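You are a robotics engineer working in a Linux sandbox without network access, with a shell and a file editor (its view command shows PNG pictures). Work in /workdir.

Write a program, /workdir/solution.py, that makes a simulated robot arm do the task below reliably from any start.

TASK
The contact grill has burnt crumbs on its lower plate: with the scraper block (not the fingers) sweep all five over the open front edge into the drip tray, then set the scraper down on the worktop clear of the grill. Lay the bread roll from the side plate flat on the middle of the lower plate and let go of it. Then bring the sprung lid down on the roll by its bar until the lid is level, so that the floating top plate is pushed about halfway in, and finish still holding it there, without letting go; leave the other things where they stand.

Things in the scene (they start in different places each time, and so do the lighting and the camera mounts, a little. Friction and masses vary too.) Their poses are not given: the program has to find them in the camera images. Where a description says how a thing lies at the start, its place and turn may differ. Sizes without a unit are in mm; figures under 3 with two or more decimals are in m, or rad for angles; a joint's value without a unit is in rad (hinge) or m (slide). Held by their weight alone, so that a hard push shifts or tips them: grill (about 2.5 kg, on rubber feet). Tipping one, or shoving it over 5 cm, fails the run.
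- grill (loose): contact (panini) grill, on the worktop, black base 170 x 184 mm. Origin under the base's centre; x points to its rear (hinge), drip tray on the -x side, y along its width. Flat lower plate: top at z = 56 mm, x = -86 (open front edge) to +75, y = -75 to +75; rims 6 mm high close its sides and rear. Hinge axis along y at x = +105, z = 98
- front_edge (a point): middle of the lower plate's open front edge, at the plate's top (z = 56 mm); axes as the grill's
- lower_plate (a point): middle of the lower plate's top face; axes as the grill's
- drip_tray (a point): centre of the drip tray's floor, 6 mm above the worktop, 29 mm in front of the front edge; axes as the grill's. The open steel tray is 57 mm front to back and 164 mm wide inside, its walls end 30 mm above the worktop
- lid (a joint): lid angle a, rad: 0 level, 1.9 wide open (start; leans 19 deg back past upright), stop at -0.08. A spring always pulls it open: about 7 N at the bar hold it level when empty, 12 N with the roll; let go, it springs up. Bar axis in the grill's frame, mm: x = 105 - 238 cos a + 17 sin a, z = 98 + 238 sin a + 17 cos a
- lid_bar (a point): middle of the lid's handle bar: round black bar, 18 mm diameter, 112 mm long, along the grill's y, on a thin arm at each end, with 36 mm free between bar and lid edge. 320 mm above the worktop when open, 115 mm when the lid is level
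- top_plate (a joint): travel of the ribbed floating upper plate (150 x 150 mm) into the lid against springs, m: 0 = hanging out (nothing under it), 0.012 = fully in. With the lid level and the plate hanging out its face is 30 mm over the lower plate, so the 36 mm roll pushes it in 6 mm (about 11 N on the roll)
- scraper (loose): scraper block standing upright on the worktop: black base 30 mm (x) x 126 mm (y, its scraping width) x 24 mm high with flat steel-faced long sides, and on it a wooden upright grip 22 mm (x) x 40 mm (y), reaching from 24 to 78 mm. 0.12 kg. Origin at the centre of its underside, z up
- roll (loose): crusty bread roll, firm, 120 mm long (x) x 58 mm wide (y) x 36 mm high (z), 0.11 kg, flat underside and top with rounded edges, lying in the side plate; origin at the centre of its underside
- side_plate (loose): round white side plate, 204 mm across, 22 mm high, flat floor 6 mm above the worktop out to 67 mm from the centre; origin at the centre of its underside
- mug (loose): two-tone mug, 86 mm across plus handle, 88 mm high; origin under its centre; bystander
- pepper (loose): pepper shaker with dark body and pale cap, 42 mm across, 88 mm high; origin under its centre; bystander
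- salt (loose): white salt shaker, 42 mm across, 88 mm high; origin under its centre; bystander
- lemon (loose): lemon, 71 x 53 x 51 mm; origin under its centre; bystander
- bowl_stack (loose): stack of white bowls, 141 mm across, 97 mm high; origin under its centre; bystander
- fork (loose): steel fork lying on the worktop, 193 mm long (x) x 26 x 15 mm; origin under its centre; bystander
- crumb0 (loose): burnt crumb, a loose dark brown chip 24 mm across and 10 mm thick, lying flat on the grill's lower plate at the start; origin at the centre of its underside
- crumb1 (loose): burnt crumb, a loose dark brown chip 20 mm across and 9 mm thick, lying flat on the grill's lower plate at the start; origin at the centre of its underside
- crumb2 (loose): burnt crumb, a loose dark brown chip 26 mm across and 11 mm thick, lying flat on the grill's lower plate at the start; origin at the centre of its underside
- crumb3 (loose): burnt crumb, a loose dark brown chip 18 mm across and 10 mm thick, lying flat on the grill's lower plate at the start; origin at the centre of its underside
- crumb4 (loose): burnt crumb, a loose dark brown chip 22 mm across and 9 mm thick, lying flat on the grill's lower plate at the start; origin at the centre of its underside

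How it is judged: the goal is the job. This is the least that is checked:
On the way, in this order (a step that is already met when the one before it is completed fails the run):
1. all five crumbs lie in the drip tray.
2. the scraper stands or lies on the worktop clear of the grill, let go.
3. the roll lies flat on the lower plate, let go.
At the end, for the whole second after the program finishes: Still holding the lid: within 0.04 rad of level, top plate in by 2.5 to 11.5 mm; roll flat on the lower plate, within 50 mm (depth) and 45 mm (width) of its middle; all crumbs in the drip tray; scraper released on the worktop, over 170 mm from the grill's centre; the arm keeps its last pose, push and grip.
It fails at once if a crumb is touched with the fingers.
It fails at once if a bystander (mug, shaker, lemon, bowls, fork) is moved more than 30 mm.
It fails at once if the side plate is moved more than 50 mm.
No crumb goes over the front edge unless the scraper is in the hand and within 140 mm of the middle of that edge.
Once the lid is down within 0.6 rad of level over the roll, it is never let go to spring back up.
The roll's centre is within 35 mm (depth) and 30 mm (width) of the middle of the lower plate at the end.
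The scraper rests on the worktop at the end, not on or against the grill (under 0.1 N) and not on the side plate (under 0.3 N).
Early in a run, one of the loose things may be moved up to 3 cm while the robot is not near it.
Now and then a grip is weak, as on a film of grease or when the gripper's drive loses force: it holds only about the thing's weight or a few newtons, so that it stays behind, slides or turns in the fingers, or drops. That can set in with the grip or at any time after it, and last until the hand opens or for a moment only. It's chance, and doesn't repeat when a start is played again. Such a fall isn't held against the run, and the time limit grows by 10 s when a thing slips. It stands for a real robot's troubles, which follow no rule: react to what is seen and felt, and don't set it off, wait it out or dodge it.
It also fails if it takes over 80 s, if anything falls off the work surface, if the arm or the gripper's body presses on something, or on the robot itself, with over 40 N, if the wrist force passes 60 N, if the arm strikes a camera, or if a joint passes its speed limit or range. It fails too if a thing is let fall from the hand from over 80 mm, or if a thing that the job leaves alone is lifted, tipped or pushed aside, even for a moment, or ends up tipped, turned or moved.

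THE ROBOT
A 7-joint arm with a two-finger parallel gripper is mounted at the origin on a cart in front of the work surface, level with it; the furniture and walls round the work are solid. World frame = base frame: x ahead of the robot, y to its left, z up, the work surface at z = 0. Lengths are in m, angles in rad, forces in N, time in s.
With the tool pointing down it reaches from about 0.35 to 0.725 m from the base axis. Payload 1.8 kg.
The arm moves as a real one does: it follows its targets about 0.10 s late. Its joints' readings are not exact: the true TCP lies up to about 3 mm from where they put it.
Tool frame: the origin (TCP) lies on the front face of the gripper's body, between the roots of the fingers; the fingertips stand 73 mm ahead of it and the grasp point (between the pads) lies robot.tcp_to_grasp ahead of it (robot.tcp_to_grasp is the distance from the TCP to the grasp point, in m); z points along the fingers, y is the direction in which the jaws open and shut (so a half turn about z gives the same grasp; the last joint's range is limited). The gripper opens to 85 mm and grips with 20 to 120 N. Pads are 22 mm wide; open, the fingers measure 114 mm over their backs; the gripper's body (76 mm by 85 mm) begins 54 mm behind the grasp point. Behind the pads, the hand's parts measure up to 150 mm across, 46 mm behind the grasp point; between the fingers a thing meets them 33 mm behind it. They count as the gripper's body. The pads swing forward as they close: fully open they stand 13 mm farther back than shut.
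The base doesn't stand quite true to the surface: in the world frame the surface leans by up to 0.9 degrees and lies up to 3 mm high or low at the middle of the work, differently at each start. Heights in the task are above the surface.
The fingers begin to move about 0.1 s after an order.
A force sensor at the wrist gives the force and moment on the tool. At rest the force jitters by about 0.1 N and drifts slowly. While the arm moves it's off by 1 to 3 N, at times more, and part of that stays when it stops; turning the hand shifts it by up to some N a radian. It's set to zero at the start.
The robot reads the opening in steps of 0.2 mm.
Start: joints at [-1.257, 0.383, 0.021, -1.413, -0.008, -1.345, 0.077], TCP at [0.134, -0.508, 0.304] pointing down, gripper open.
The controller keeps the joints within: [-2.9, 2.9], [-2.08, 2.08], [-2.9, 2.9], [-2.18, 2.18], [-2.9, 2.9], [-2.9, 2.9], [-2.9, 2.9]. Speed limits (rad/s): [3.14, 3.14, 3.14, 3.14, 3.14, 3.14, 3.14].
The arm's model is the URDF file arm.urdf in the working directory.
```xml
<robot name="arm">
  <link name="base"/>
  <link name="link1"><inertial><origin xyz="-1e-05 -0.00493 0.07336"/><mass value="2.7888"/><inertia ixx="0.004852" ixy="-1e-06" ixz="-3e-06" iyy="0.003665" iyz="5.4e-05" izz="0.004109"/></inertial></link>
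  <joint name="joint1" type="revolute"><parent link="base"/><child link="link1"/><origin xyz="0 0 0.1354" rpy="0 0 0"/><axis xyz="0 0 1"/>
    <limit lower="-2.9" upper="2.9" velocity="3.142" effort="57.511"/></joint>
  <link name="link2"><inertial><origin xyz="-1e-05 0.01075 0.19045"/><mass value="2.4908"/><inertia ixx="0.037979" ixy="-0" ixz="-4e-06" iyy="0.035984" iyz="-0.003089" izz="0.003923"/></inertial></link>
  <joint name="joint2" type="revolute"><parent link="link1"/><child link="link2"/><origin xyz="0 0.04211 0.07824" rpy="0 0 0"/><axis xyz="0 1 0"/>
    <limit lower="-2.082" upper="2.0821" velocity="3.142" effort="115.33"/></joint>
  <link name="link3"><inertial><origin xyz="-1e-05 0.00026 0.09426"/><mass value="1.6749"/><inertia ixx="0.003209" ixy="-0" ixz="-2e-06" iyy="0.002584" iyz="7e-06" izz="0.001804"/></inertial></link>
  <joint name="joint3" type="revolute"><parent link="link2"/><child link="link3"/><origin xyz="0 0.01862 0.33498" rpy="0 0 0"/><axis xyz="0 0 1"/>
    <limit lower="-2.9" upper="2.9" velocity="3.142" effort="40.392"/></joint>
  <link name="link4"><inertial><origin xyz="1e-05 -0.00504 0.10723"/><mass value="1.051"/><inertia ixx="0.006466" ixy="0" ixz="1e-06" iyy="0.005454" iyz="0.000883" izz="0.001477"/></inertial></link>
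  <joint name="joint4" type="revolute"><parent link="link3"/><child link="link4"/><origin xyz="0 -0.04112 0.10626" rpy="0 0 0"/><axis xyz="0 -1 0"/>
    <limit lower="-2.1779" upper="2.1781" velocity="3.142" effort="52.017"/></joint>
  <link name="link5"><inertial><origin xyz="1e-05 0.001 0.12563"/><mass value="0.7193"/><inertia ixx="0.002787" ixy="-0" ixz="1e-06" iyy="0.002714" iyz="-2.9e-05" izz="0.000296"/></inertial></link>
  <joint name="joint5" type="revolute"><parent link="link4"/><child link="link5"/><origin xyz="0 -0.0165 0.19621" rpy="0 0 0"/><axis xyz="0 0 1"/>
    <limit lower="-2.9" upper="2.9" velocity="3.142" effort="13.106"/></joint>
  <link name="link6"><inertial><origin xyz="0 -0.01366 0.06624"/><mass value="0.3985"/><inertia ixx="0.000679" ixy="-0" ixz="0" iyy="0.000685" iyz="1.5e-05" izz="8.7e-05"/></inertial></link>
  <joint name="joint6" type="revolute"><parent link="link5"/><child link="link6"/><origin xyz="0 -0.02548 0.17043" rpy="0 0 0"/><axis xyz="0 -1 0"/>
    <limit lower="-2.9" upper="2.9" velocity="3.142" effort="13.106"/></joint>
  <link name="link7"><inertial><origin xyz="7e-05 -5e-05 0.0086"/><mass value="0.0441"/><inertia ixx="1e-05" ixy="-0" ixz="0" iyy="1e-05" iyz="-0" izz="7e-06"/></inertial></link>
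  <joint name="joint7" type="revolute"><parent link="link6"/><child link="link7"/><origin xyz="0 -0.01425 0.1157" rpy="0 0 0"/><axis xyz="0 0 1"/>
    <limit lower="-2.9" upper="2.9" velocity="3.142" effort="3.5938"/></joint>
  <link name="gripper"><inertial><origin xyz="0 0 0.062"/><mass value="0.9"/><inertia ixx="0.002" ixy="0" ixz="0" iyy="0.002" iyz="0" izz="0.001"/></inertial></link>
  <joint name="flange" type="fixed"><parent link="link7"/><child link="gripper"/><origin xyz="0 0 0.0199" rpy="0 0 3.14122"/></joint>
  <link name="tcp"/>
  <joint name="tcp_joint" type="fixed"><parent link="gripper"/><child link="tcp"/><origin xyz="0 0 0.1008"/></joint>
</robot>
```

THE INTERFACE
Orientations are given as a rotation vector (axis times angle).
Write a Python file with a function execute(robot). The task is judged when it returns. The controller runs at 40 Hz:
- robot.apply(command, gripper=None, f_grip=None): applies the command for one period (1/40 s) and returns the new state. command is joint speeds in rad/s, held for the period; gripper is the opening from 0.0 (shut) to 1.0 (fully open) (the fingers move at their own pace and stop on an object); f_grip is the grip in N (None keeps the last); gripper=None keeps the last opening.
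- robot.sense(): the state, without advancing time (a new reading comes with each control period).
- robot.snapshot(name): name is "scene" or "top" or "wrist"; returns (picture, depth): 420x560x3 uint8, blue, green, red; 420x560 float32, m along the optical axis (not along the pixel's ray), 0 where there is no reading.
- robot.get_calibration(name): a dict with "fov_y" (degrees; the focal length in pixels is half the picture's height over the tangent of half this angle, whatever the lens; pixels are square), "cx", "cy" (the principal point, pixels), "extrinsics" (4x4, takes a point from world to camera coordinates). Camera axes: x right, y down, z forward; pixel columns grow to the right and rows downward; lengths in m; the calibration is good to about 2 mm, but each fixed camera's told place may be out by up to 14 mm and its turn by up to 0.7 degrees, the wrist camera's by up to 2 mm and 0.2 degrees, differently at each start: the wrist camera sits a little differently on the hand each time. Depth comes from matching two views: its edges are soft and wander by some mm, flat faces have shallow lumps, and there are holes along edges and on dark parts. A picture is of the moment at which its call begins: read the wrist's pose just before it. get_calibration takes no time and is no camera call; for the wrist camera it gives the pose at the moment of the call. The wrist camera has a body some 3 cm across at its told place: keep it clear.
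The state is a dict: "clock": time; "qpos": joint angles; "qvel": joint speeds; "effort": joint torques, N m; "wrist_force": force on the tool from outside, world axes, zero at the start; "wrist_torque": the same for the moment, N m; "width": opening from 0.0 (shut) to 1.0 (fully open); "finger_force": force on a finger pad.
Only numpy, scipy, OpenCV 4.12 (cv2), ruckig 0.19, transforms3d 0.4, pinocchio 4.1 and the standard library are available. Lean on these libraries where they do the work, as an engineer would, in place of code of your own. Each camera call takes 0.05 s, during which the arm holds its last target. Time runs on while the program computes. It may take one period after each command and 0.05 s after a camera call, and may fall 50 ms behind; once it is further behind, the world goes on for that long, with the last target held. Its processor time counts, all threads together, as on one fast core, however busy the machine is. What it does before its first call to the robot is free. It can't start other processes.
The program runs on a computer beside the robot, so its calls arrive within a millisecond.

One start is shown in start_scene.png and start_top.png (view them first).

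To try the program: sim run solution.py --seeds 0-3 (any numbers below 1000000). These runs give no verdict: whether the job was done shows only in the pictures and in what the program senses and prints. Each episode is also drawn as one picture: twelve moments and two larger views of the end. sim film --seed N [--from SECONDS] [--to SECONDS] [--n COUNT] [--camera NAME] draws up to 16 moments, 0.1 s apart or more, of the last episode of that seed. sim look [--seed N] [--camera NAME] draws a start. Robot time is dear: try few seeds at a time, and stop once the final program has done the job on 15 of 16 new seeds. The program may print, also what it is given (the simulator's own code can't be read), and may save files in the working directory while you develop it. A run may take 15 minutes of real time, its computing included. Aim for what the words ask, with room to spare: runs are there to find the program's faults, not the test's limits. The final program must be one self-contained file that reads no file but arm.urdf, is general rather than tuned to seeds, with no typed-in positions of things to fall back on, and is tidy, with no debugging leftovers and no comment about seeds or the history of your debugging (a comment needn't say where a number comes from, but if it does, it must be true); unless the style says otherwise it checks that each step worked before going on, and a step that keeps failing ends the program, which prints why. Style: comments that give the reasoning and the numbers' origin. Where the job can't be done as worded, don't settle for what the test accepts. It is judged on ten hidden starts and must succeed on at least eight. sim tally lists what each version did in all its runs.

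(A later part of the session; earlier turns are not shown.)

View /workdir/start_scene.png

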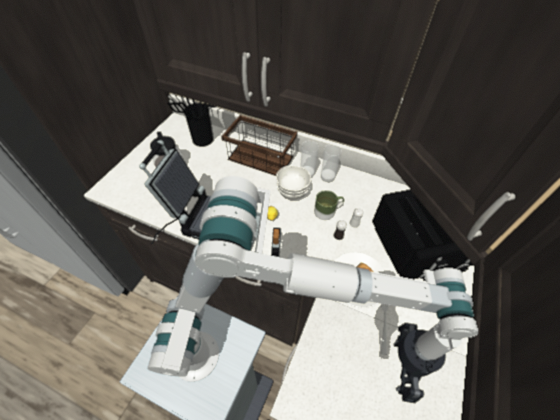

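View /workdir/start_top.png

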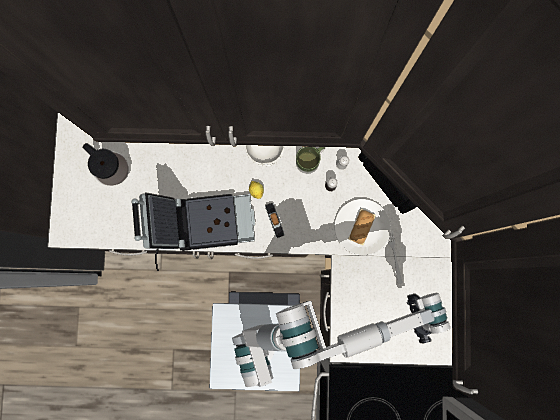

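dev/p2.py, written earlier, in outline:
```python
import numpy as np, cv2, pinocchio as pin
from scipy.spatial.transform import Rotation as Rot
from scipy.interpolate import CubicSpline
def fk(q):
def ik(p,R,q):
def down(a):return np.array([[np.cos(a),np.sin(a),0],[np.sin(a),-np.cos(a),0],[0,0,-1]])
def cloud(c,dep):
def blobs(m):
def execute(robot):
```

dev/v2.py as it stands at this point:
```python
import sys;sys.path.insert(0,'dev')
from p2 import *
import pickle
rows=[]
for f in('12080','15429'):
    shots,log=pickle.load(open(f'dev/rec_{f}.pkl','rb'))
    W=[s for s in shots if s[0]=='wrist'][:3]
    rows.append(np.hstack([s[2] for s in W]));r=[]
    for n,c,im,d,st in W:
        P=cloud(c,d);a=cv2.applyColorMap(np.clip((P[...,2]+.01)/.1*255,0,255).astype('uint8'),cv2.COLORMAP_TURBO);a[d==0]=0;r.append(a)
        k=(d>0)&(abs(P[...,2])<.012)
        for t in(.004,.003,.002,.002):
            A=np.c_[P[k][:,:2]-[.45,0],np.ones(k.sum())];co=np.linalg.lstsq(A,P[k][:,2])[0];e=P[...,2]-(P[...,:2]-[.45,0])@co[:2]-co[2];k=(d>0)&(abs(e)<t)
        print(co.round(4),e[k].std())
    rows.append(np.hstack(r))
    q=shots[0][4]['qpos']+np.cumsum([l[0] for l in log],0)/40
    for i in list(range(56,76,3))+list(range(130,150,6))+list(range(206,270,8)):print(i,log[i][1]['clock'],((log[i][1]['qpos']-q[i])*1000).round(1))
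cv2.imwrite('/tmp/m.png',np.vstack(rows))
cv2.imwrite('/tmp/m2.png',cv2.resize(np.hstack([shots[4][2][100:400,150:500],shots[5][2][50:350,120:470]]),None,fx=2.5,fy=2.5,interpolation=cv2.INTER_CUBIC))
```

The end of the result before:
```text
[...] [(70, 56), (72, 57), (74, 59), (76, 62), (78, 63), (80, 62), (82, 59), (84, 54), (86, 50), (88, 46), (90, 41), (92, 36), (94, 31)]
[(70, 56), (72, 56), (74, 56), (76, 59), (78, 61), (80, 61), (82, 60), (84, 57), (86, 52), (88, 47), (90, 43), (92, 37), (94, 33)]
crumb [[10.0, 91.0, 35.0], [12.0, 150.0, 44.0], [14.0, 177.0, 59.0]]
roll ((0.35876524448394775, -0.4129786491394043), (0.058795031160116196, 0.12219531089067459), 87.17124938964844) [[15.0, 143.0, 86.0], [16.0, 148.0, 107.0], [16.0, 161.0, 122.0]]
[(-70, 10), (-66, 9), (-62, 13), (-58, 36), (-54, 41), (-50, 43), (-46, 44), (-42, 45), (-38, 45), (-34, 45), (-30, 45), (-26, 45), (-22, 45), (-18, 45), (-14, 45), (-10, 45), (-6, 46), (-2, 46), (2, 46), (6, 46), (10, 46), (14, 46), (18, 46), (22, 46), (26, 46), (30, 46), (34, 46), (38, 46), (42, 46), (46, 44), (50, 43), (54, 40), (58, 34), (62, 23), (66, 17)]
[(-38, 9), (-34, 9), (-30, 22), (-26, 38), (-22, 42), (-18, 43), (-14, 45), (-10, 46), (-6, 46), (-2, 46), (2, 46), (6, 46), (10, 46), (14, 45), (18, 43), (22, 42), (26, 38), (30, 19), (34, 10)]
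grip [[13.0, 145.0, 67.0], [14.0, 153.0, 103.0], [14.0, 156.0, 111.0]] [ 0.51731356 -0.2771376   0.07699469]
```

```bash
cd /workdir; cat > dev/v4.py <<'E'
import sys;sys.path.insert(0,'dev')
from p2 import *
import pickle
from scipy.spatial import cKDTree
np.set_printoptions(suppress=True,linewidth=200)
def good(d,t):
    k=np.ones((3,3),'uint8');return (d>.19)&(cv2.dilate(d,k)-cv2.erode(d,k)<t*d)
for f in('12080','15429'):
    shots,log=pickle.load(open(f'dev/rec_{f}.pkl','rb'))
    W=np.vstack([cloud(s[1],s[3])[good(s[3],.03)][::3] for s in shots if s[0]=='wrist'][:3]);W=W[W[:,2]>-.02];T=cKDTree(W)
    for s in (shots[1],shots[5]):
        S=cloud(s[1],s[3])[good(s[3],.03)];o=np.linalg.inv(s[1]['extrinsics'])[:3,3]
        def rep(S):
            k=(S[:,2]>.43)&(S[:,2]<.55);a=S[k&(abs(S[:,1]+.12)<.12)&(S[:,0]>.58)];b=S[k&(S[:,0]>.25)&(S[:,0]<.33)&(S[:,1]<-.54)];c=S[(S[:,2]>.3)&(abs(S[:,1]-.2)<.2)&(abs(S[:,0]-.65)<.04)]
            print('  front',np.percentile(a[:,0],[5,50]).round(3),'right',np.median(b[:,1]).round(3),'bottom',np.percentile(c[:,2],.2).round(3))
        rep(S);A=S[(S[:,2]>.03)&(S[:,2]<.2)&(S[:,0]>.25)];t=np.zeros(3)
        for r in np.linspace(.04,.006,40):
            dd,i=T.query(A+t,distance_upper_bound=r);k=dd<r;t+=(W[i[k]]-A[k]-t).mean(0)
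        print(t.round(4),k.sum());rep(S+t)
E
python3 dev/v4.py
```

```text
  front [0.636 0.64 ] right -0.577 bottom 0.406
[ 0.0094 -0.0035 -0.0076] 1805
  front [0.645 0.651] right -0.582 bottom 0.398
  front [0.636 0.641] right -0.577 bottom 0.406
[ 0.0088 -0.0033 -0.0066] 1407
  front [0.645 0.65 ] right -0.581 bottom 0.399
  front [0.639 0.648] right -0.59 bottom 0.392
[ 0.002   0.0061 -0.0422] 942
  front [0.645 0.654] right -0.586 bottom 0.35
  front [0.64  0.648] right -0.591 bottom 0.393
[0.0071 0.0122 0.0106] 1433
  front [0.647 0.652] right -0.578 bottom 0.404
```

```bash
cd /workdir; cat > solution.py <<'E'
"""Sweep a contact grill clean, lay a roll on it and hold the lid down on the roll.

The fixed cameras may be out by centimetres at their range, so they only say where to look (top)
and where the wall cabinets hang (scene). Whatever is touched is first measured with the wrist
camera, and each step is checked with it afterwards.

Units are m, rad, N and s; poses are 4x4 matrices. Numbers marked "given" are from the task's
description, those marked "measured" from camera pictures and joint readings of this robot; the
rest are chosen margins.
"""
from collections import deque
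from itertools import product

import cv2
import numpy as np
import pinocchio as pin
import ruckig
from scipy import ndimage
from scipy.optimize import least_squares
from scipy.spatial import cKDTree

cv2.setNumThreads(1)  # the time of all threads is charged, so more of them gain nothing

# Robot (given).
RATE = 40
JOINT_RANGE = np.array([2.9, 2.08, 2.9, 2.18, 2.9, 2.9, 2.9])
FULL_OPENING = 0.085
FINGERTIP = 0.073

# Grill, in its own frame (given).
PLATE_Z, PLATE_FRONT, PLATE_REAR, PLATE_SIDE = 0.056, -0.086, 0.075, 0.075
TRAY_X, TRAY_Z, TRAY_HALF = -0.115, 0.006, (0.0285, 0.082)
HINGE = np.array([0.105, 0.0, 0.098])
BAR_LEVEL = np.array([-0.238, 0.0, 0.017])  # from the hinge to the bar, lid level
BAR_RADIUS = 0.009
LID_OPEN = 1.9
RIM_OUTSIDE = 0.086  # half the width over the rims, as the depth picture shows it (measured)

CARRY_HEIGHT = 0.115  # a carried thing's underside; the tallest bystander is 97 mm (given)
VIEW_HEIGHT = 0.24    # TCP height at which a thing below shows clear of the fingers
KEEP_OFF = 0.045      # from the furniture: the scene camera may be out by some 25 mm there
ATTEMPTS = 4

X, Y, Z = np.eye(3)


class StepFailed(Exception):
    """A step went wrong in a way that another attempt may mend."""


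class GiveUp(Exception):
    """The job cannot be finished."""


# ---------------------------------------------------------------- geometry

def shift(x=0.0, y=0.0, z=0.0):
    pose = np.eye(4)
    pose[:3, 3] = x, y, z
    return pose


def turn(rotvec, about=np.zeros(3)):
    pose = np.eye(4)
    pose[:3, :3] = pin.exp3(np.asarray(rotvec, float))
    pose[:3, 3] = about - pose[:3, :3] @ about
    return pose


def transform(pose, points):
    return points @ pose[:3, :3].T + pose[:3, 3]


def local(pose, points):
    return (points - pose[:3, 3]) @ pose[:3, :3]


def rotation_between(a, b):
    return pin.log3(b[:3, :3] @ a[:3, :3].T)


def bearing(vector):
    return np.arctan2(vector[1], vector[0])


def norm(vectors):
    return np.linalg.norm(vectors, axis=-1)


def facing(pose, heading):
    """A symmetric thing's pose, or its half turn: the one whose x is nearer the heading."""
    return pose if np.cos(bearing(pose[:3, 0]) - heading) > 0 else pose @ turn(np.pi * Z)


def curve(start, end, bow=np.zeros(3)):
    """Path s -> pose for s in 0..1: straight, or with its middle displaced by bow."""
    rotvec = rotation_between(start, end)

    def path(s):
        pose = turn(s * rotvec) @ start
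        pose[:3, 3] = (1 - s) * start[:3, 3] + s * end[:3, 3] + 4 * s * (1 - s) * bow
        return pose
    return path


def thinned(points, count):
    """At most count of the points, evenly picked: computing time is robot time."""
    return points[np.linspace(0, len(points) - 1, min(count, len(points))).astype(int)]


def blobs(mask, min_pixels):
    """The masks of the connected regions, largest first."""
    _, labels, stats, _ = cv2.connectedComponentsWithStats(mask.astype(np.uint8))
    areas = stats[1:, cv2.CC_STAT_AREA]
    return [labels == i + 1 for i in np.argsort(-areas) if areas[i] >= min_pixels]


DOWN = turn(np.pi * X)  # tool pointing down, x (the camera's side) unchanged


# ---------------------------------------------------------------- arm

class Arm:
    """Kinematics, guarded Cartesian moves and the gripper."""

    def __init__(self, robot):
        self.model = pin.buildModelFromUrdf("arm.urdf")
        self.data = self.model.createData()
        self.tcp = self.model.getFrameId("tcp")
        self.robot = robot
        self.state = robot.sense()
        self.q = self.state["qpos"].copy()        # the joint target
        self.recent = deque([self.q], maxlen=5)   # the arm is 0.1 s late: it should be at the oldest
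        self.opening, self.grip_force = FULL_OPENING, 40.0
        self.held_width = None                    # set while something should be in the fingers
        camera = np.linalg.inv(robot.get_calibration("wrist")["extrinsics"])
        self.camera = local(self.actual, camera[:3, 3])

    @property
    def pose(self):
        return self.forward(self.q)

    @property
    def actual(self):
        return self.forward(self.state["qpos"])

    @property
    def width(self):
        return self.state["width"] * FULL_OPENING

    @property
    def force(self):
        return np.array(self.state["wrist_force"])

    def forward(self, q):
        pin.framesForwardKinematics(self.model, self.data, q)
        return self.data.oMf[self.tcp].homogeneous

    def inverse(self, pose, q):
        """Joints near q for a TCP pose, or None. Joint 3 stays put, which keeps the elbow up."""
        for _ in range(40):
            now = self.forward(q)
            error = np.r_[pose[:3, 3] - now[:3, 3], rotation_between(now, pose)]
            if np.abs(error).max() < 2e-5:
                return q if np.all(np.abs(q) < JOINT_RANGE - 0.04) else None
            jac = pin.computeFrameJacobian(self.model, self.data, q, self.tcp, pin.LOCAL_WORLD_ALIGNED)
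            jac[:, 2] = 0
            step = jac.T @ np.linalg.solve(jac @ jac.T + 1e-5 * np.eye(6), error)
            q = q + step / max(1, np.abs(step).max() / 0.4)
        return None

    def solve(self, poses):
        """Joints for poses passed one after another from here, or None if one is out of reach."""
        joints = [self.q]
        for pose in poses:
            joints.append(self.inverse(pose, joints[-1]))
            if joints[-1] is None:
                return None
        return np.array(joints[1:])

    def spheres(self, pose):
        """Centres and radii that cover the wrist housing (110 x 60 mm, measured), hand and camera."""
        # Joint 6 lies 236 mm behind the TCP (URDF).
        centres = np.array([-0.236 * Z, -0.17 * Z, -0.10 * Z, -0.04 * Z, self.camera])
        return transform(pose, centres), np.array([0.06, 0.04, 0.045, 0.05, 0.025])

    def step(self, q):
        """One period. The joints stop up to 10 mrad off target (measured), so trim that away."""
        trim = 2.5 * (self.recent[0] - self.state["qpos"])
        self.state = self.robot.apply((q - self.q) * RATE + trim,
                                      gripper=self.opening / FULL_OPENING, f_grip=self.grip_force)
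        self.q = q
        self.recent.append(q)

    def wait(self, seconds):
        for _ in range(round(seconds * RATE)):
            self.step(self.q)

    def timing(self, path, speed):
        """The path parameter for each period: jerk-limited, the joints at about half their limit."""
        poses = np.array([path(s) for s in np.linspace(0, 1, 13)])
        joints = self.solve(poses)
        if joints is None:
            raise StepFailed("a move is out of the arm's reach")
        metres = 12 * norm(np.diff(poses[:, :3, 3], axis=0)).max() + 1e-4
        radians = 12 * np.abs(np.diff(joints, axis=0)).max() + 1e-4
        move, profile = ruckig.InputParameter(1), ruckig.Trajectory(1)
        move.target_position = [1.0]
        move.max_velocity = [min(speed / metres, 1.7 / radians)]
        move.max_acceleration = [min(1.2 / metres, 5.0 / radians)]
        move.max_jerk = [8 * move.max_acceleration[0]]
        ruckig.Ruckig(1).calculate(move, profile)
        times = np.linspace(0, profile.duration, int(profile.duration * RATE) + 2)[1:]
        return [profile.at_time(t)[0][0] for t in times]

    def move(self, goal, speed=0.4, bow=np.zeros(3), touch=None):
        """Move the TCP. Stops and fails on a knock or a lost grip; stops and returns True if
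        touch is given and the hand is pushed up by that many newtons."""
        path = curve(self.pose, goal, bow)
        resting = self.force
        for s in self.timing(path, speed):
            q = self.inverse(path(s), self.q)
            if q is None:
                raise StepFailed("a move is out of the arm's reach")
            self.step(q)
            push = self.force - resting
            if touch and push[2] > touch:
                self.step(self.recent[-3])  # the target has run ahead of the contact
                return True
            if norm(push) > 15:  # well above the sensor's error in motion
                self.step(self.recent[-2])
                raise StepFailed("the hand met something unexpected")
            if self.held_width and self.width < self.held_width - 0.008:
                raise StepFailed("the grip was lost")
        return False

    def set_fingers(self, opening):
        """Order an opening and wait until the fingers have started (0.1 s) and stopped again."""
        self.opening, self.held_width = opening, None
        self.wait(0.15)
        for _ in range(15):
            before = self.width
            self.wait(0.075)
            if abs(self.width - before) < 0.0003:
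                break

    def grip(self, width, force):
        """Close on something that should be width across."""
        self.grip_force = force
        self.set_fingers(0.0)
        if abs(self.width - width) > 0.007:
            raise StepFailed(f"the fingers closed to {self.width * 1000:.0f} mm, not {width * 1000:.0f}")
        self.held_width = self.width


# ---------------------------------------------------------------- seeing

class View:
    """One picture as a grid of world points with their colours."""

    def __init__(self, robot, name):
        calibration = robot.get_calibration(name)
        picture, depth = robot.snapshot(name)
        rows, cols = depth.shape
        self.focal = rows / 2 / np.tan(np.radians(calibration["fov_y"]) / 2)
        right = ((np.arange(cols) - calibration["cx"]) / self.focal).astype(np.float32)
        below = ((np.arange(rows) - calibration["cy"]) / self.focal).astype(np.float32)
        self.points = cv2.transform(cv2.merge([right * depth, below[:, None] * depth, depth]),
                                    np.linalg.inv(calibration["extrinsics"])[:3])
        self.depth = depth
        self.valid = depth > 0
        # Soft edges leave points in mid-air; they show as a steep change between neighbours.
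        kernel = np.ones((3, 3), np.uint8)
        spread = cv2.dilate(depth, kernel) - cv2.erode(np.where(self.valid, depth, np.inf), kernel)
        self.solid = self.valid & (spread < 0.035 * depth)
        hsv = cv2.cvtColor(picture, cv2.COLOR_BGR2HSV)
        self.brightness = hsv[..., 2]
        # The wooden grip and the crust have hues 12 to 16 and saturations over 110 (measured).
        self.brown = cv2.inRange(hsv, (6, 85, 25), (21, 255, 255)) > 0
        self.height = None

    def level(self, plane, bands):
        """Refit the worktop z = plane . (x, y, 1) in narrowing bands and take heights from it."""
        sample = self.points[::6, ::6][self.solid[::6, ::6]]
        rows = np.c_[sample[:, :2], np.ones(len(sample))]
        for band in bands:
            near = np.abs(rows @ plane - sample[:, 2]) < band
            if near.sum() > 300:
                plane = np.linalg.lstsq(rows[near], sample[near, 2], rcond=None)[0]
        self.height = cv2.transform(self.points, np.array([[-plane[0], -plane[1], 1, -plane[2]]]))
        return plane

    def axes(self, pose):
        """The points' x, y and z in a frame."""
        return cv2.split(cv2.transform(self.points, np.linalg.inv(pose)[:3]))

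    def around(self, point, radius):
        x, y, _ = self.axes(shift(*point[:2]))
        return cv2.magnitude(x, y) < radius

    def pixel_areas(self, mask):
        return (self.depth[mask] / self.focal) ** 2


class HeightMap:
    """What the wrist camera last saw over each 5 mm cell of the worktop; NaN where it has not."""
    CELL, HALF = 0.005, 160

    def __init__(self):
        self.heights = np.full((2 * self.HALF, 2 * self.HALF), np.nan, np.float32)
        self.xy = (np.moveaxis(np.indices(self.heights.shape), 0, -1) - self.HALF) * self.CELL

    def cells(self, points):
        index = np.clip(np.rint(points[..., :2] / self.CELL).astype(int) + self.HALF, 0, 2 * self.HALF - 1)
        return index[..., 0], index[..., 1]

    def add(self, view):
        mask = view.solid[::2, ::2]
        cells = self.cells(view.points[::2, ::2][mask])
        self.heights[cells] = -np.inf
        np.maximum.at(self.heights, cells, view.height[::2, ::2][mask])

    def under(self, pose, half_x, half_y):
        offset = np.abs((self.xy - pose[:2, 3]) @ pose[:2, :2])
        return (offset[..., 0] < half_x) & (offset[..., 1] < half_y)

    def room(self, free):
        """Each cell's distance from the nearest one that is not free, lone depth holes ignored."""
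        holes = np.isnan(self.heights) & ndimage.binary_closing(free)
        return cv2.distanceTransform((free | holes).astype(np.uint8), cv2.DIST_L2, 5) * self.CELL


class Thing:
    """A thing to pick up: boxes (centre, half sizes) with rounded edges, gripped across its y."""

    def __init__(self, name, boxes, rounding, width, force, tip_height, heading):
        self.name, self.boxes, self.rounding = name, np.array(boxes), rounding
        self.width, self.force = width, force
        self.grasp = shift(z=tip_height + FINGERTIP) @ DOWN  # the TCP in the thing's frame
        self.heading = heading  # the camera's side, from straight outwards: keeps joint 7 in range
        self.place = None       # where it was last known to be
        self.in_hand = None     # its pose in the tool frame while it is held

    def distance(self, points):
        """Signed distance from the surface, for points in the thing's frame."""
        beyond = np.abs(points[..., None, :] - self.boxes[:, 0]) - self.boxes[:, 1] + self.rounding
        return (norm(np.maximum(beyond, 0)) + np.minimum(beyond.max(-1), 0)).min(-1) - self.rounding

    def fit(self, points, pose):
        """Refine a pose to the points; also gives the share of them that lie on the surface."""
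        points = thinned(points, 400)

        def moved(change):
            return pose @ shift(*change[:3]) @ turn(change[3:] * 20, self.boxes[0, 0])

        def residuals(change):  # the last term holds whatever the view leaves undecided
            return np.r_[self.distance(local(moved(change), points)), 0.2 * change]

        result = least_squares(residuals, np.zeros(6), loss="soft_l1", f_scale=0.001,
                               x_scale=0.01, ftol=1e-3, max_nfev=15)
        return moved(result.x), np.mean(np.abs(result.fun[:-6]) < 0.003)


def bar_position(angle):
    """The bar's middle in the grill's frame."""
    return HINGE + pin.exp3(angle * Y) @ BAR_LEVEL


# ---------------------------------------------------------------- the job

class Job:
    def __init__(self, robot):
        # Gripped across the 40 mm of its grip, the open fingers stay over the scraper's own base,
        # clear of its neighbours, and the hand later turns its narrow side to the open lid.
        self.scraper = Thing("scraper", [[(0, 0, 0.012), (0.015, 0.063, 0.012)],
                                         [(0, 0, 0.051), (0.011, 0.020, 0.027)]],
                             rounding=0.002, width=0.040, force=70, tip_height=0.038, heading=-1.0)
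        self.roll = Thing("roll", [[(0, 0, 0.018), (0.060, 0.029, 0.018)]],
                          rounding=0.010, width=0.058, force=40, tip_height=0.004, heading=0.7)
        self.map = HeightMap()
        self.plane = np.zeros(3)
        self.grill = self.furniture = self.scraper_home = None
        self.robot = robot
        self.arm = Arm(robot)

    def run(self):
        for step in (self.survey, self.sweep_crumbs, self.park_scraper, self.load_roll, self.grip_bar):
            self.attempt(step)
        self.press_lid()

    def attempt(self, step):
        name = step.__name__.replace("_", " ")
        for _ in range(ATTEMPTS):
            try:
                step()
                self.say(f"{name}: done")
                return
            except StepFailed as trouble:
                self.say(f"{name}: {trouble}")
                self.recover()
        raise GiveUp(f"'{name}' failed {ATTEMPTS} times")

    def say(self, text):
        print(f"{self.arm.state['clock']:5.1f} s  {text}")

    def recover(self):
        """Back off upwards; an empty hand is opened, and a lost thing is sought below it."""
        arm = self.arm
        arm.wait(0.2)
        if not arm.held_width or arm.width < arm.held_width - 0.008:
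            for thing in (self.scraper, self.roll):
                if thing.in_hand is not None:
                    thing.place, thing.in_hand = (arm.pose @ thing.in_hand)[:3, 3], None
            arm.set_fingers(FULL_OPENING)
        arm.move(self.kept_clear(shift(z=max(0.02, VIEW_HEIGHT - arm.pose[2, 3])) @ arm.pose), 0.2)

    # ------------------------------------------------------------ surroundings

    def on_worktop(self, point, heading):
        """A frame on the leaning worktop, z along its normal."""
        a, b, c = self.plane
        return shift(point[0], point[1], a * point[0] + b * point[1] + c) @ turn([b, -a, 0]) @ turn(heading * Z)

    def clearance(self, pose):
        """The gap between wrist, hand or camera and the furniture, and the direction across it."""
        centres, radii = self.arm.spheres(pose)
        distances, nearest = self.furniture.query(centres)
        worst = np.argmin(distances - radii)
        return distances[worst] - radii[worst], self.furniture.data[nearest[worst]] - centres[worst]

    def kept_clear(self, pose):
        """The pose, leant about the fingertips as far as it takes to keep off the furniture."""
        for _ in range(12):
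            gap, towards = self.clearance(pose)
            if gap > KEEP_OFF:
                break
            axis = np.cross(towards, Z)
            pose = turn(0.03 * axis / norm(axis), transform(pose, FINGERTIP * Z)) @ pose
        return pose

    def look(self):
        """A wrist picture once the arm has settled, with the hand itself masked out."""
        self.arm.wait(0.2)
        view = View(self.robot, "wrist")
        x, y, z = view.axes(self.arm.actual)
        view.valid &= (z > FINGERTIP + 0.004) | (x > 0.02) | view.brown
        loaded = self.arm.held_width is not None
        view.solid &= (z > (0.125 if loaded else 0.085)) | (x > 0.075) | (np.abs(y) > 0.09)
        self.plane = view.level(self.plane, (0.012, 0.005, 0.003, 0.002))
        self.map.add(view)
        return view

    def hover(self, point, heading):
        """Go to look down on a point, from within the ring that the arm reaches well."""
        radius = norm(point[:2])
        above = point[:2] * np.clip(radius, 0.38, 0.62) / radius
        self.arm.move(self.kept_clear(shift(*above, VIEW_HEIGHT) @ turn(heading * Z) @ DOWN), 0.5)

    def look_from_top(self):
        """The top view and, for scraper and roll, where it shows them."""
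        view = View(self.robot, "top")
        view.level(np.zeros(3), (0.04, 0.02, 0.012))
        view.valid &= view.around((0, 0), 0.72)
        found = {}
        for blob in blobs(view.brown & view.valid & (view.height > 0.012) & (view.height < 0.15), 20):
            # From above the roll covers 70 cm2, the grip 9 to 22. Crumbs are smaller and darker.
            thing = self.roll if view.pixel_areas(blob).sum() > 0.003 else self.scraper
            weight = view.brightness[blob].sum()
            if weight > found.get(thing, (0,))[0]:
                found[thing] = weight, view.points[blob].mean(0)
        return view, {thing: place for thing, (_, place) in found.items()}

    def survey(self):
        """Find everything roughly from afar, then the grill exactly."""
        scene = View(self.robot, "scene")
        top, places = self.look_from_top()
        # The lower plate is by far the largest face at its height; the open lid stands behind it.
        plates = blobs(top.valid & ~top.brown & (np.abs(top.height - PLATE_Z) < 0.022), 800)
        if len(places) < 2 or not plates:
            raise GiveUp("the top camera does not show the grill, the scraper and the roll")
        self.scraper.place, self.roll.place = places[self.scraper], places[self.roll]
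        middle = top.points[plates[0]].mean(0)
        lid = top.points[top.solid & top.around(middle, 0.22) & (np.abs(top.height - 0.26) < 0.07)]
        if len(lid) < 30:
            raise GiveUp("the grill's lid is not seen standing open")
        self.grill = self.on_worktop(middle, bearing(lid.mean(0) - middle))

        # Furniture: whatever is taller than the loose things and is neither the lid nor the arm.
        tall = scene.points[scene.solid & (np.abs(scene.points[..., 2] - 0.46) < 0.34)][::4]
        x, y, z = local(self.grill, tall).T
        is_lid = (np.abs(x - 0.14) < 0.13) & (np.abs(y) < 0.14) & (z < 0.37)
        hand = self.arm.pose[:3, 3]
        is_arm = ((norm(tall[:, :2]) < norm(hand[:2]) + 0.05)
                  | ((norm(tall[:, :2] - hand[:2]) < 0.13) & (tall[:, 2] < hand[2] + 0.12)))
        self.furniture = cKDTree(tall[~is_lid & ~is_arm])

        # Going by way of the roll and the scraper maps the worktop over which they will travel.
        self.hover(self.roll.place, bearing(self.roll.place))
        self.look()
        self.hover(self.scraper.place, bearing(-self.grill[:3, 0]))
        self.look()
        self.hover(middle, bearing(-self.grill[:3, 0]))
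        self.measure_grill(self.look())

    def measure_grill(self, view):
        """Fit the plate's front edge and the rims' outsides to where the heights fall away."""
        at_plate = view.valid & (view.height > PLATE_Z - 0.006) & (view.height < PLATE_Z + 0.015)
        parts = blobs(at_plate & view.around(self.grill[:3, 3], 0.18), 3000)
        if not parts:
            raise StepFailed("the lower plate is not in view")
        # An outline counts only beside something lower: elsewhere it is where the view is blocked.
        plate = np.any(parts, axis=0)
        just_lower = (view.valid & (view.height <= PLATE_Z - 0.006)).astype(np.uint8)
        far_lower = (view.valid & (view.height < 0.035)).astype(np.uint8)
        outline = thinned(view.points[plate & (cv2.dilate(just_lower, np.ones((3, 3))) > 0)
                                      & (cv2.dilate(far_lower, np.ones((11, 11))) > 0)], 300)
        if len(outline) < 100:
            raise StepFailed("too little of the lower plate's outline shows")

        def residuals(guess):
            x, y, _ = local(self.on_worktop(guess, guess[2]), outline).T
            return np.maximum(PLATE_FRONT - x, np.abs(y) - RIM_OUTSIDE)

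        guess = np.r_[self.grill[:2, 3], bearing(self.grill[:3, 0])]
        for loss, scale in (("soft_l1", 0.005), ("cauchy", 0.001)):
            guess = least_squares(residuals, guess, loss=loss, f_scale=scale, x_scale=(1, 1, 10), ftol=1e-4).x
        if np.mean(np.abs(residuals(guess)) < 0.003) < 0.65:
            raise StepFailed("the outline seen is not the lower plate's")
        self.grill = self.on_worktop(guess, guess[2])
        print("  grill", guess.round(4), np.mean(np.abs(residuals(guess)) < 0.003), self.plane.round(4))  # DBG

    def above_support(self, view):
        """Mask of what stands proud of the worktop, the grill's own parts left out."""
        x, y, z = view.axes(self.grill)
        top = np.where(x < PLATE_FRONT - 0.004, 0.0, np.where(x < 0.09, PLATE_Z + 0.013, np.inf))
        is_grill = (np.abs(y) < 0.1) & (x < 0.22) & (z < top)
        return view.solid & (view.height > 0.012) & (view.height < 0.15) & ~is_grill

    def recognise(self, thing, view):
        """The pose of the scraper or the roll in a wrist view, or None."""
        proud = self.above_support(view)
        for blob in blobs(proud & view.brown, 250)[:4]:
            brown = view.points[blob]
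            crown = brown[brown[:, 2] > np.percentile(brown[:, 2], 90) - 0.006].mean(0)
            middle = brown.mean(0)
            spreads, axes = np.linalg.eigh(np.cov(brown.T))
            length = np.sqrt(12 * spreads[2])  # of an evenly filled box
            if thing is self.roll and 0.085 < length < 0.14:
                up = axes[:, 0] * np.sign(axes[2, 0])
                guess = shift(*(middle - 0.033 * up))
                guess[:3, :3] = np.c_[axes[:, 2], np.cross(up, axes[:, 2]), up]
                pose, share = thing.fit(brown, guess)
            elif thing is self.scraper and 0.03 < length < 0.085:
                # Try the model under the grip's upper face at every turn, standing and lying.
                near = thinned(view.points[proud & view.around(crown, 0.09)], 700)
                rests = shift(z=-0.078), turn(np.pi / 2 * Y) @ shift(0.011, 0, -0.051)
                guesses = [shift(*crown) @ turn(angle * Z) @ rest
                           for rest, span in zip(rests, (np.pi, 2 * np.pi)) for angle in np.arange(0, span, 0.17)]
                few = thinned(near, 200)
                guess = max(guesses, key=lambda g: np.sum(np.abs(thing.distance(local(g, few))) < 0.004))
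                near = near[thing.distance(local(guess, near)) < 0.008]
                if len(near) < 100 or np.ptp(local(guess, near)[:, 1]) < 0.09:
                    continue
                pose, share = thing.fit(near, guess)
            else:
                continue
            print("  ", thing.name, pose[:3, 3].round(4), pose[:3, 2].round(3), round(bearing(pose[:3, 0]), 3), share, length)  # DBG
            if share > 0.7:
                thing.place = pose[:3, 3]
                return pose
        return None

    def locate(self, thing):
        """Look for a thing where it was last known, failing that where the top camera shows it."""
        for _ in range(2):
            self.hover(thing.place, bearing(thing.place) + thing.heading)
            pose = self.recognise(thing, self.look())
            if pose is not None:
                return pose
            thing.place = self.look_from_top()[1].get(thing, thing.place)
        raise StepFailed(f"the {thing.name} is not to be seen")

    # ------------------------------------------------------------ handling

    def pick(self, thing, pose):
        """Grip a thing from above and lift it to carrying height."""
        arm = self.arm
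        if pose[2, 2] < 0.7:
            raise GiveUp(f"the {thing.name} has fallen over")
        pose = facing(pose, bearing(pose[:3, 3]) + thing.heading)
        grasp = pose @ thing.grasp
        arm.move(self.kept_clear(shift(z=0.065) @ grasp))
        arm.move(grasp, 0.15)
        arm.wait(0.1)
        arm.grip(thing.width, thing.force)
        print("   gap", self.clearance(grasp)[0], arm.width, arm.state["finger_force"], arm.force.round(1))  # DBG
        thing.in_hand = np.linalg.inv(grasp) @ pose
        self.map.heights[self.map.under(pose, *(thing.boxes[0, 1, :2] + 0.008))] = 0
        arm.move(self.kept_clear(shift(z=max(0.03, CARRY_HEIGHT - pose[2, 3])) @ grasp), 0.25)
        self.measure_hold(thing, self.look())

    def measure_hold(self, thing, view):
        """Update how a thing sits in the hand; True if it has not slid or turned to speak of."""
        hand = self.arm.actual
        x, y, z = view.axes(hand)
        near = view.valid & (z > 0.02) & (z < 0.14) & (np.abs(x) < 0.075) & (np.abs(y) < 0.075)
        points = local(hand, view.points[near & view.brown if thing is self.roll else near])
        if len(points) < 500:
            raise StepFailed(f"the {thing.name} does not show in the hand")
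        seen, share = thing.fit(points, thing.in_hand)
        slid, turned = norm(seen[:3, 3] - thing.in_hand[:3, 3]), norm(rotation_between(seen, thing.in_hand))
        print("   hold", seen[:3, 3].round(4), rotation_between(np.linalg.inv(thing.grasp), seen).round(3), share)  # DBG
        if slid < 0.005 and turned < 0.08:
            return True
        self.say(f"the {thing.name} has moved in the fingers by {slid * 1000:.0f} mm and {turned:.2f} rad")
        thing.in_hand = seen
        return False

    def carry(self, thing, pose):
        """Bring a held thing to a pose, by the route on which a drop would do least harm:
        away from the worktop's edge and from the things that stand on it."""
        start, goal = self.arm.pose, self.kept_clear(pose @ np.linalg.inv(thing.in_hand))
        room = self.map.room((np.abs(self.map.heights) < 0.03) | self.map.under(self.grill @ shift(-0.03), 0.14, 0.11))
        sideways = np.cross(goal[:3, 3] - start[:3, 3], Z)

        def merit(bow):
            poses = np.array([curve(start, goal, bow)(s) for s in np.linspace(0.1, 0.9, 9)])
            gap = min(self.clearance(pose)[0] for pose in poses)
            too_near = max(0, 0.37 - norm(poses[:, :2, 3]).min())
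            safety = np.minimum(room[self.map.cells(poses[:, :3, 3])], 0.06).mean()
            return safety + 5 * min(gap, KEEP_OFF) - 5 * too_near - 0.02 * norm(bow)

        self.arm.move(goal, 0.3, max((share * sideways for share in np.linspace(-0.2, 0.2, 7)), key=merit))

    def set_down(self, thing, pose):
        """Lower a held thing until its support is felt, let go and rise to see it."""
        arm = self.arm
        goal = pose @ np.linalg.inv(thing.in_hand)
        if not arm.move(shift(z=0.008) @ goal, 0.15, touch=6):
            arm.wait(0.15)
            t = arm.move(shift(z=-0.003) @ goal, 0.015, touch=2)
            print("   touch", t, arm.actual[2, 3] - goal[2, 3])  # DBG
        arm.set_fingers(min(FULL_OPENING, thing.width + 0.03))
        thing.place, thing.in_hand = pose[:3, 3], None
        arm.move(self.kept_clear(shift(z=0.13) @ arm.pose), 0.3)
        arm.opening = FULL_OPENING

    # ------------------------------------------------------------ crumbs

    def crumbs_on_plate(self, view):
        """The crumbs' points in the grill's frame; they are 9 to 11 mm thick (given)."""
        x, y, z = view.axes(self.grill)
        inside = view.solid & (x > PLATE_FRONT - 0.01) & (x < PLATE_REAR - 0.004) & (np.abs(y) < PLATE_SIDE - 0.004)
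        crumbs = blobs(inside & (z > PLATE_Z + 0.006) & (z < PLATE_Z + 0.03), 40)
        print("   crumbs", [local(self.grill, view.points[c]).mean(0).round(3).tolist() for c in crumbs], np.median(z[inside]))  # DBG
        return local(self.grill, view.points[np.any(crumbs, axis=0)]) if crumbs else np.empty((0, 3))

    def scraper_over_plate(self, x, y, height):
        """The scraper across the plate, with the camera on the tray's side, away from the lid."""
        return self.grill @ shift(x, y, PLATE_Z + height) @ turn(np.pi * Z)

    def sweep_crumbs(self):
        arm, scraper = self.arm, self.scraper
        if scraper.in_hand is None:
            pose = self.locate(scraper)
            if self.scraper_home is None:
                self.scraper_home = facing(pose, bearing(pose[:3, 3]) + scraper.heading)
            self.pick(scraper, pose)
        for _ in range(3):
            # From over the rear of the plate the camera sees all of it past the scraper.
            self.carry(scraper, self.scraper_over_plate(0.04, 0, 0.09))
            view = self.look()
            self.measure_grill(view)
            firm = self.measure_hold(scraper, view)
            crumbs = self.crumbs_on_plate(view)
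            if not len(crumbs):
                return
            if not firm:
                break
            # Come down midway between the last crumb and the rear rim. The blade has 12 mm to
            # each rim; use half of that to centre it on the crumbs.
            start = min((crumbs[:, 0].max() + PLATE_REAR) / 2, crumbs[:, 0].max() + 0.03, PLATE_REAR - 0.019)
            side = np.clip((crumbs[:, 1].min() + crumbs[:, 1].max()) / 2, -0.006, 0.006)
            # The blade skims 2.5 mm over the plate: far below a crumb's top, and not dragging the
            # grill. It goes slowly, so that crumbs drop rather than fly, to 12 mm past the edge.
            end = PLATE_FRONT + 0.015 - 0.012
            hand = np.linalg.inv(scraper.in_hand)
            for x, height, speed in ((start, 0.02, 0.25), (start, 0.0025, 0.04), (end, 0.0025, 0.06), (end, 0.08, 0.3)):
                arm.move(self.scraper_over_plate(x, side, height) @ hand, speed)
            self.check_tray(self.look())
        self.put_scraper_away()
        raise StepFailed("crumbs are left, so the scraper is to be gripped afresh")

    def check_tray(self, view):
        x, y, z = view.axes(self.grill)
        inside = view.valid & (np.abs(x - TRAY_X) < TRAY_HALF[0]) & (np.abs(y) < TRAY_HALF[1]) & (z < 0.045) & (z > TRAY_Z + 0.004)
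        print("   tray", [(view.pixel_areas(m) * (z[m] - TRAY_Z)).sum() * 1e6 for m in (inside, inside & view.brown)])  # DBG

    # ------------------------------------------------------------ scraper

    def parking_place(self):
        """Bare worktop for the scraper, as near as may be to where it stood."""
        room = self.map.room(np.abs(self.map.heights) < 0.005)
        reach = norm(self.map.xy)
        # It must end over 170 mm from the grill's centre (given); keep 50 mm more.
        spots = self.map.xy[(room > 0.025) & (reach > 0.39) & (reach < 0.6)
                            & (norm(self.map.xy - self.grill[:2, 3]) > 0.22)]
        best = None
        for pose in (self.scraper_home, self.grill @ turn(np.pi * Z)) if len(spots) else ():
            spine = spots[:, None] + np.linspace(-0.055, 0.055, 7)[:, None] * pose[:2, 1]
            gaps = room[self.map.cells(spine)].min(1)
            merits = np.minimum(gaps, 0.045) - 0.05 * norm(spots - self.scraper_home[:2, 3])
            i = np.argmax(merits)
            if gaps[i] > 0.022 and (best is None or merits[i] > best[0]):
                best = merits[i], spots[i], bearing(pose[:3, 0])
        print("   park", best)  # DBG
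        return self.scraper_home if best is None else self.on_worktop(*best[1:])

    def put_scraper_away(self):
        place = self.parking_place()
        self.carry(self.scraper, shift(z=CARRY_HEIGHT) @ place)
        # Choose again with a fresh view: a neighbour may have been moved since the last one.
        self.measure_hold(self.scraper, self.look())
        place = self.parking_place()
        self.carry(self.scraper, shift(z=CARRY_HEIGHT) @ place)
        self.set_down(self.scraper, place)

    def park_scraper(self):
        scraper = self.scraper
        if scraper.in_hand is None:
            pose = self.locate(scraper)
            if self.is_parked(pose):
                return
            self.pick(scraper, pose)
        self.put_scraper_away()
        pose = self.recognise(scraper, self.look())
        if pose is None or not self.is_parked(pose):
            raise StepFailed("the scraper is not seen resting clear on the worktop")

    def is_parked(self, pose):
        return norm(pose[:2, 3] - self.grill[:2, 3]) > 0.19 and pose[2, 3] < 0.02

    # ------------------------------------------------------------ roll

    def roll_is_placed(self, pose):
        x, y, z = local(self.grill, pose[:3, 3])
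        print("   roll at", x, y, z)  # DBG
        return max(abs(x), abs(y)) < 0.012 and abs(z - PLATE_Z) < 0.005 and pose[:3, 2] @ self.grill[:3, 2] > 0.995

    def load_roll(self):
        roll = self.roll
        if roll.in_hand is None:
            pose = self.locate(roll)
            if self.roll_is_placed(pose):
                return
            self.pick(roll, pose)
        # Parallel to the hinge the top plate meets the whole length at once.
        target = facing(self.grill @ shift(z=PLATE_Z) @ turn(np.pi / 2 * Z), bearing(self.grill[:3, 3]))
        self.carry(roll, shift(z=CARRY_HEIGHT - PLATE_Z) @ target)
        self.measure_hold(roll, self.look())
        self.set_down(roll, target)
        view = self.look()
        self.measure_grill(view)
        pose = self.recognise(roll, view)
        if pose is None or not self.roll_is_placed(pose):
            raise StepFailed("the roll does not lie flat on the middle of the plate")

    # ------------------------------------------------------------ lid

    def hand_on_bar(self, angle, style):
        """The TCP for a lid angle. The jaws close across the round bar, which turns between them.

        The hand tilts about the bar, wrist to the front, so that one pad lies over the bar and the
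        spring is not held by friction alone. It also leans along the bar, towards the robot, to
        keep wrist and camera off the cabinets. Each goes from its open to its level value."""
        lean_open, lean_level, tilt_open, tilt_level = style
        tilt = np.interp(angle, (0, LID_OPEN), (tilt_level, tilt_open))
        lean = lean_level + (lean_open - lean_level) * np.sin(np.clip(angle, 0, 1) * np.pi / 2)
        level = facing(self.grill @ shift(*bar_position(angle)) @ turn(np.pi / 2 * Z), bearing(self.grill[:3, 3]))
        return (turn(-tilt * self.grill[:3, 1], level[:3, 3]) @ level @ turn(-lean * Y) @ DOWN
                @ shift(z=-self.robot.tcp_to_grasp))

    def choose_style(self):
        """The least lean and most tilt with which the whole arc is in reach and clear."""
        ranked = []
        for lean, kept, tilt in product((0, 0.15, 0.3, 0.45), (1, 0.5, 0), (0.7, 0.55, 0.4)):
            style = lean, lean * kept, 0.26, tilt
            poses = [self.hand_on_bar(angle, style) for angle in np.linspace(LID_OPEN, -0.03, 8)]
            poses = self.bar_approach(style) + poses
            gap = min(self.clearance(pose)[0] for pose in poses)
            ranked.append((50 * min(gap, KEEP_OFF) - lean * (2 - kept) + 2 * tilt, gap, style, poses))
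        for _, gap, style, poses in sorted(ranked, key=lambda entry: -entry[0]):
            joints = self.arm.solve(poses)
            # Leave the joints room to give way, and the elbow well short of straight.
            if (gap > 0.015 and joints is not None and np.all(np.abs(joints) < JOINT_RANGE - 0.08)
                    and np.abs(joints[:, 3]).min() > 0.45):
                print("   style", style, gap)  # DBG
                return style
        raise GiveUp("the lid's arc is out of reach or too near the furniture")

    def bar_approach(self, style):
        """Up in front of the open lid, then across to 50 mm short of the bar."""
        standoff = self.hand_on_bar(LID_OPEN, style) @ shift(z=-0.05)
        return [shift(*(-0.1 * self.grill[:3, 0])) @ standoff, standoff]

    def measure_bar(self, angle):
        """The bar's middle in the grill's frame, from a circle fitted to it near a lid angle."""
        self.arm.wait(0.2)
        view = View(self.robot, "wrist")
        expected = bar_position(angle)
        x, y, z = view.axes(self.grill @ shift(*expected))
        # Only the stretch between the pads and the arms at its ends.
        mask = view.solid & (cv2.magnitude(x, z) < 0.025) & (np.abs(y) > 0.022) & (np.abs(y) < 0.048)
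        if mask.sum() < 100:
            raise StepFailed("the lid's bar is not where it should be")
        section = thinned(np.c_[x[mask], z[mask]], 300).astype(float)
        centre = least_squares(lambda c: norm(section - c) - BAR_RADIUS, np.median(section, 0) - (0, 0.007),
                               loss="cauchy", f_scale=0.001).x
        print("   bar", centre.round(4), mask.sum(), np.median(np.abs(norm(section - centre) - BAR_RADIUS)))  # DBG
        return expected + (centre[0], 0, centre[1])

    def grip_bar(self):
        arm = self.arm
        self.style = self.choose_style()
        arm.opening = 0.05  # wider, a finger would meet the lid's edge 36 mm from the bar (given)
        for pose in self.bar_approach(self.style):
            arm.move(pose)
        self.bar_offset = self.grill[:3, :3] @ (self.measure_bar(LID_OPEN) - bar_position(LID_OPEN))
        arm.move(shift(*self.bar_offset) @ self.hand_on_bar(LID_OPEN, self.style), 0.12)
        arm.wait(0.2)
        self.unloaded = arm.force
        arm.grip(2 * BAR_RADIUS, 30)

    def swing_lid(self, start, end, speed):
        """Follow the bar's arc, giving way to any force across it so as not to drag the grill."""
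        arm = self.arm

        def path(s):
            return shift(*self.bar_offset) @ self.hand_on_bar(start + s * (end - start), self.style)

        for s in arm.timing(path, speed) + [1.0] * 8:
            spoke = self.grill[:3, :3] @ (bar_position(start + s * (end - start)) - HINGE)
            across = np.array([spoke / norm(spoke), self.grill[:3, 1]])
            force = arm.force - self.unloaded
            strain = across @ force
            self.bar_offset += 0.0008 / RATE * (strain - np.clip(strain, -3, 3)) @ across
            q = arm.inverse(path(s), arm.q)
            if q is None or norm(force) > 40:
                raise GiveUp("the lid cannot be brought any further")
            if arm.width < BAR_RADIUS:
                raise GiveUp("the bar slipped out of the fingers")
            arm.step(q)

    def press_lid(self):
        self.swing_lid(LID_OPEN, 0.15, 0.16)
        self.swing_lid(0.15, 0.0, 0.04)
        x, _, z = self.measure_bar(0.0) - HINGE
        print(np.arctan2(z, -x) - np.arctan2(BAR_LEVEL[2], -BAR_LEVEL[0]), self.bar_offset, self.arm.force - self.unloaded)  # DBG


def execute(robot):
    job = Job(robot)
    try:
        job.run()
    except (GiveUp, StepFailed) as reason:
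        job.say(f"stopped: {reason}")
E
cat > dev/go.sh <<'E'
cd /workdir; cat solution.py dev/rec.py $2 > dev/run.py; sim run dev/run.py --seeds $1
E
bash dev/go.sh 0
```

```text
seed 0: ran (43.88 s)
  peaks (forces smoothed over 0.04 s; joint_speed as a share of its limit): {'wrist_N': 14.64, 'joint_speed': 0.54}
  printed:
      grill [0.4942 0.1513 1.356 ] 0.6733333333333333 [ 0.0049  0.0057 -0.0004]
      4.6 s  survey: done
       scraper [ 0.3687 -0.2456  0.0323] [ 0.427 -0.894 -0.137] 2.295 0.67 0.03670525758208721
       scraper [ 0.4199 -0.1404  0.0005] [-0.006  0.016  1.   ] 1.828 0.965 0.03508260601153963
       gap 0.16183586207044445 0.039160714285714285 70.92365026473999 [0.8 0.9 4.3]
       hold [-0.0016 -0.0013  0.1109] [-0.002  0.    -0.002] 0.965
      grill [0.495  0.1511 1.3531] 0.9266666666666666 [ 0.0052  0.005  -0.0005]
       hold [-0.0018 -0.0007  0.1111] [ 0.002 -0.008  0.   ] 0.93
       crumbs [[-0.031, 0.005, 0.067], [-0.044, -0.026, 0.066], [-0.04, 0.046, 0.065], [0.0, 0.041, 0.065], [0.005, -0.042, 0.066], [0.007, 0.035, 0.064]] 0.056669902
       tray [np.float64(18.610555404854935), np.float64(6.754793277941865)]
      grill [0.4946 0.1512 1.3535] 0.93 [ 0.0051  0.0055 -0.0005]
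       hold [-0.0022  0.0004  0.111 ] [-0.    -0.014  0.003] 0.905
       crumbs [] 0.056601133
     16.3 s  sweep crumbs: done
       park (np.float64(0.04444291610818386), array([ 0.43 , -0.145]), np.float64(-1.3136406113027574))
       hold [-0.0017  0.0015  0.1109] [ 0.002 -0.004 -0.   ] 0.9525
       park (np.float64(0.044110095364247204), array([ 0.43 , -0.155]), np.float64(-1.3136406113027574))
       touch True 0.0005713442343425468
       scraper [ 4.313e-01 -1.537e-01  4.000e-04] [-0.004  0.003  1.   ] 1.824 0.9625 0.0429887822282975
     21.7 s  park scraper: done
       roll [ 0.4137 -0.3279  0.005 ] [ 0.005 -0.016  1.   ] 2.769 0.96 0.10928236252971432
       roll at -0.48520500332833666 -0.02434645414394592 0.005219483743197568
       gap 0.10338412118925566 0.05719285714285714 45.721246004104614 [-0.6  0.7  4.6]
       hold [-0.0003  0.0033  0.0768] [-0.012 -0.006  0.029] 0.955
       hold [-0.0001  0.004   0.0769] [ 0.016 -0.006 -0.003] 0.9575
       touch True 0.0012759946035003633
     31.7 s  load roll: the outline seen is not the lower plate's
       roll [0.503  0.1443 0.059 ] [ 0.007 -0.007  1.   ] 2.93 0.955 0.10741315791646028
       roll at -0.00457759362158251 -0.009922259610677298 0.05614130988350278
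     34.0 s  load roll: done
       style (0.3, 0.3, 0.26, 0.7) 0.04252269502562187
       bar [-0.0023  0.0006] 1782 0.00044088769840747426
     37.8 s  grip bar: done
       bar [-0.002   0.0024] 1762 0.0003980632040601114
    0.009362866655036689 [-0.00320701 -0.00292497  0.00520921] [-7.05699857  0.70381038 12.97239611]
    dev/rec_45478.pkl
seed 0 drawn, picture: /workdir/pics/film_4_0.png
1 run
```

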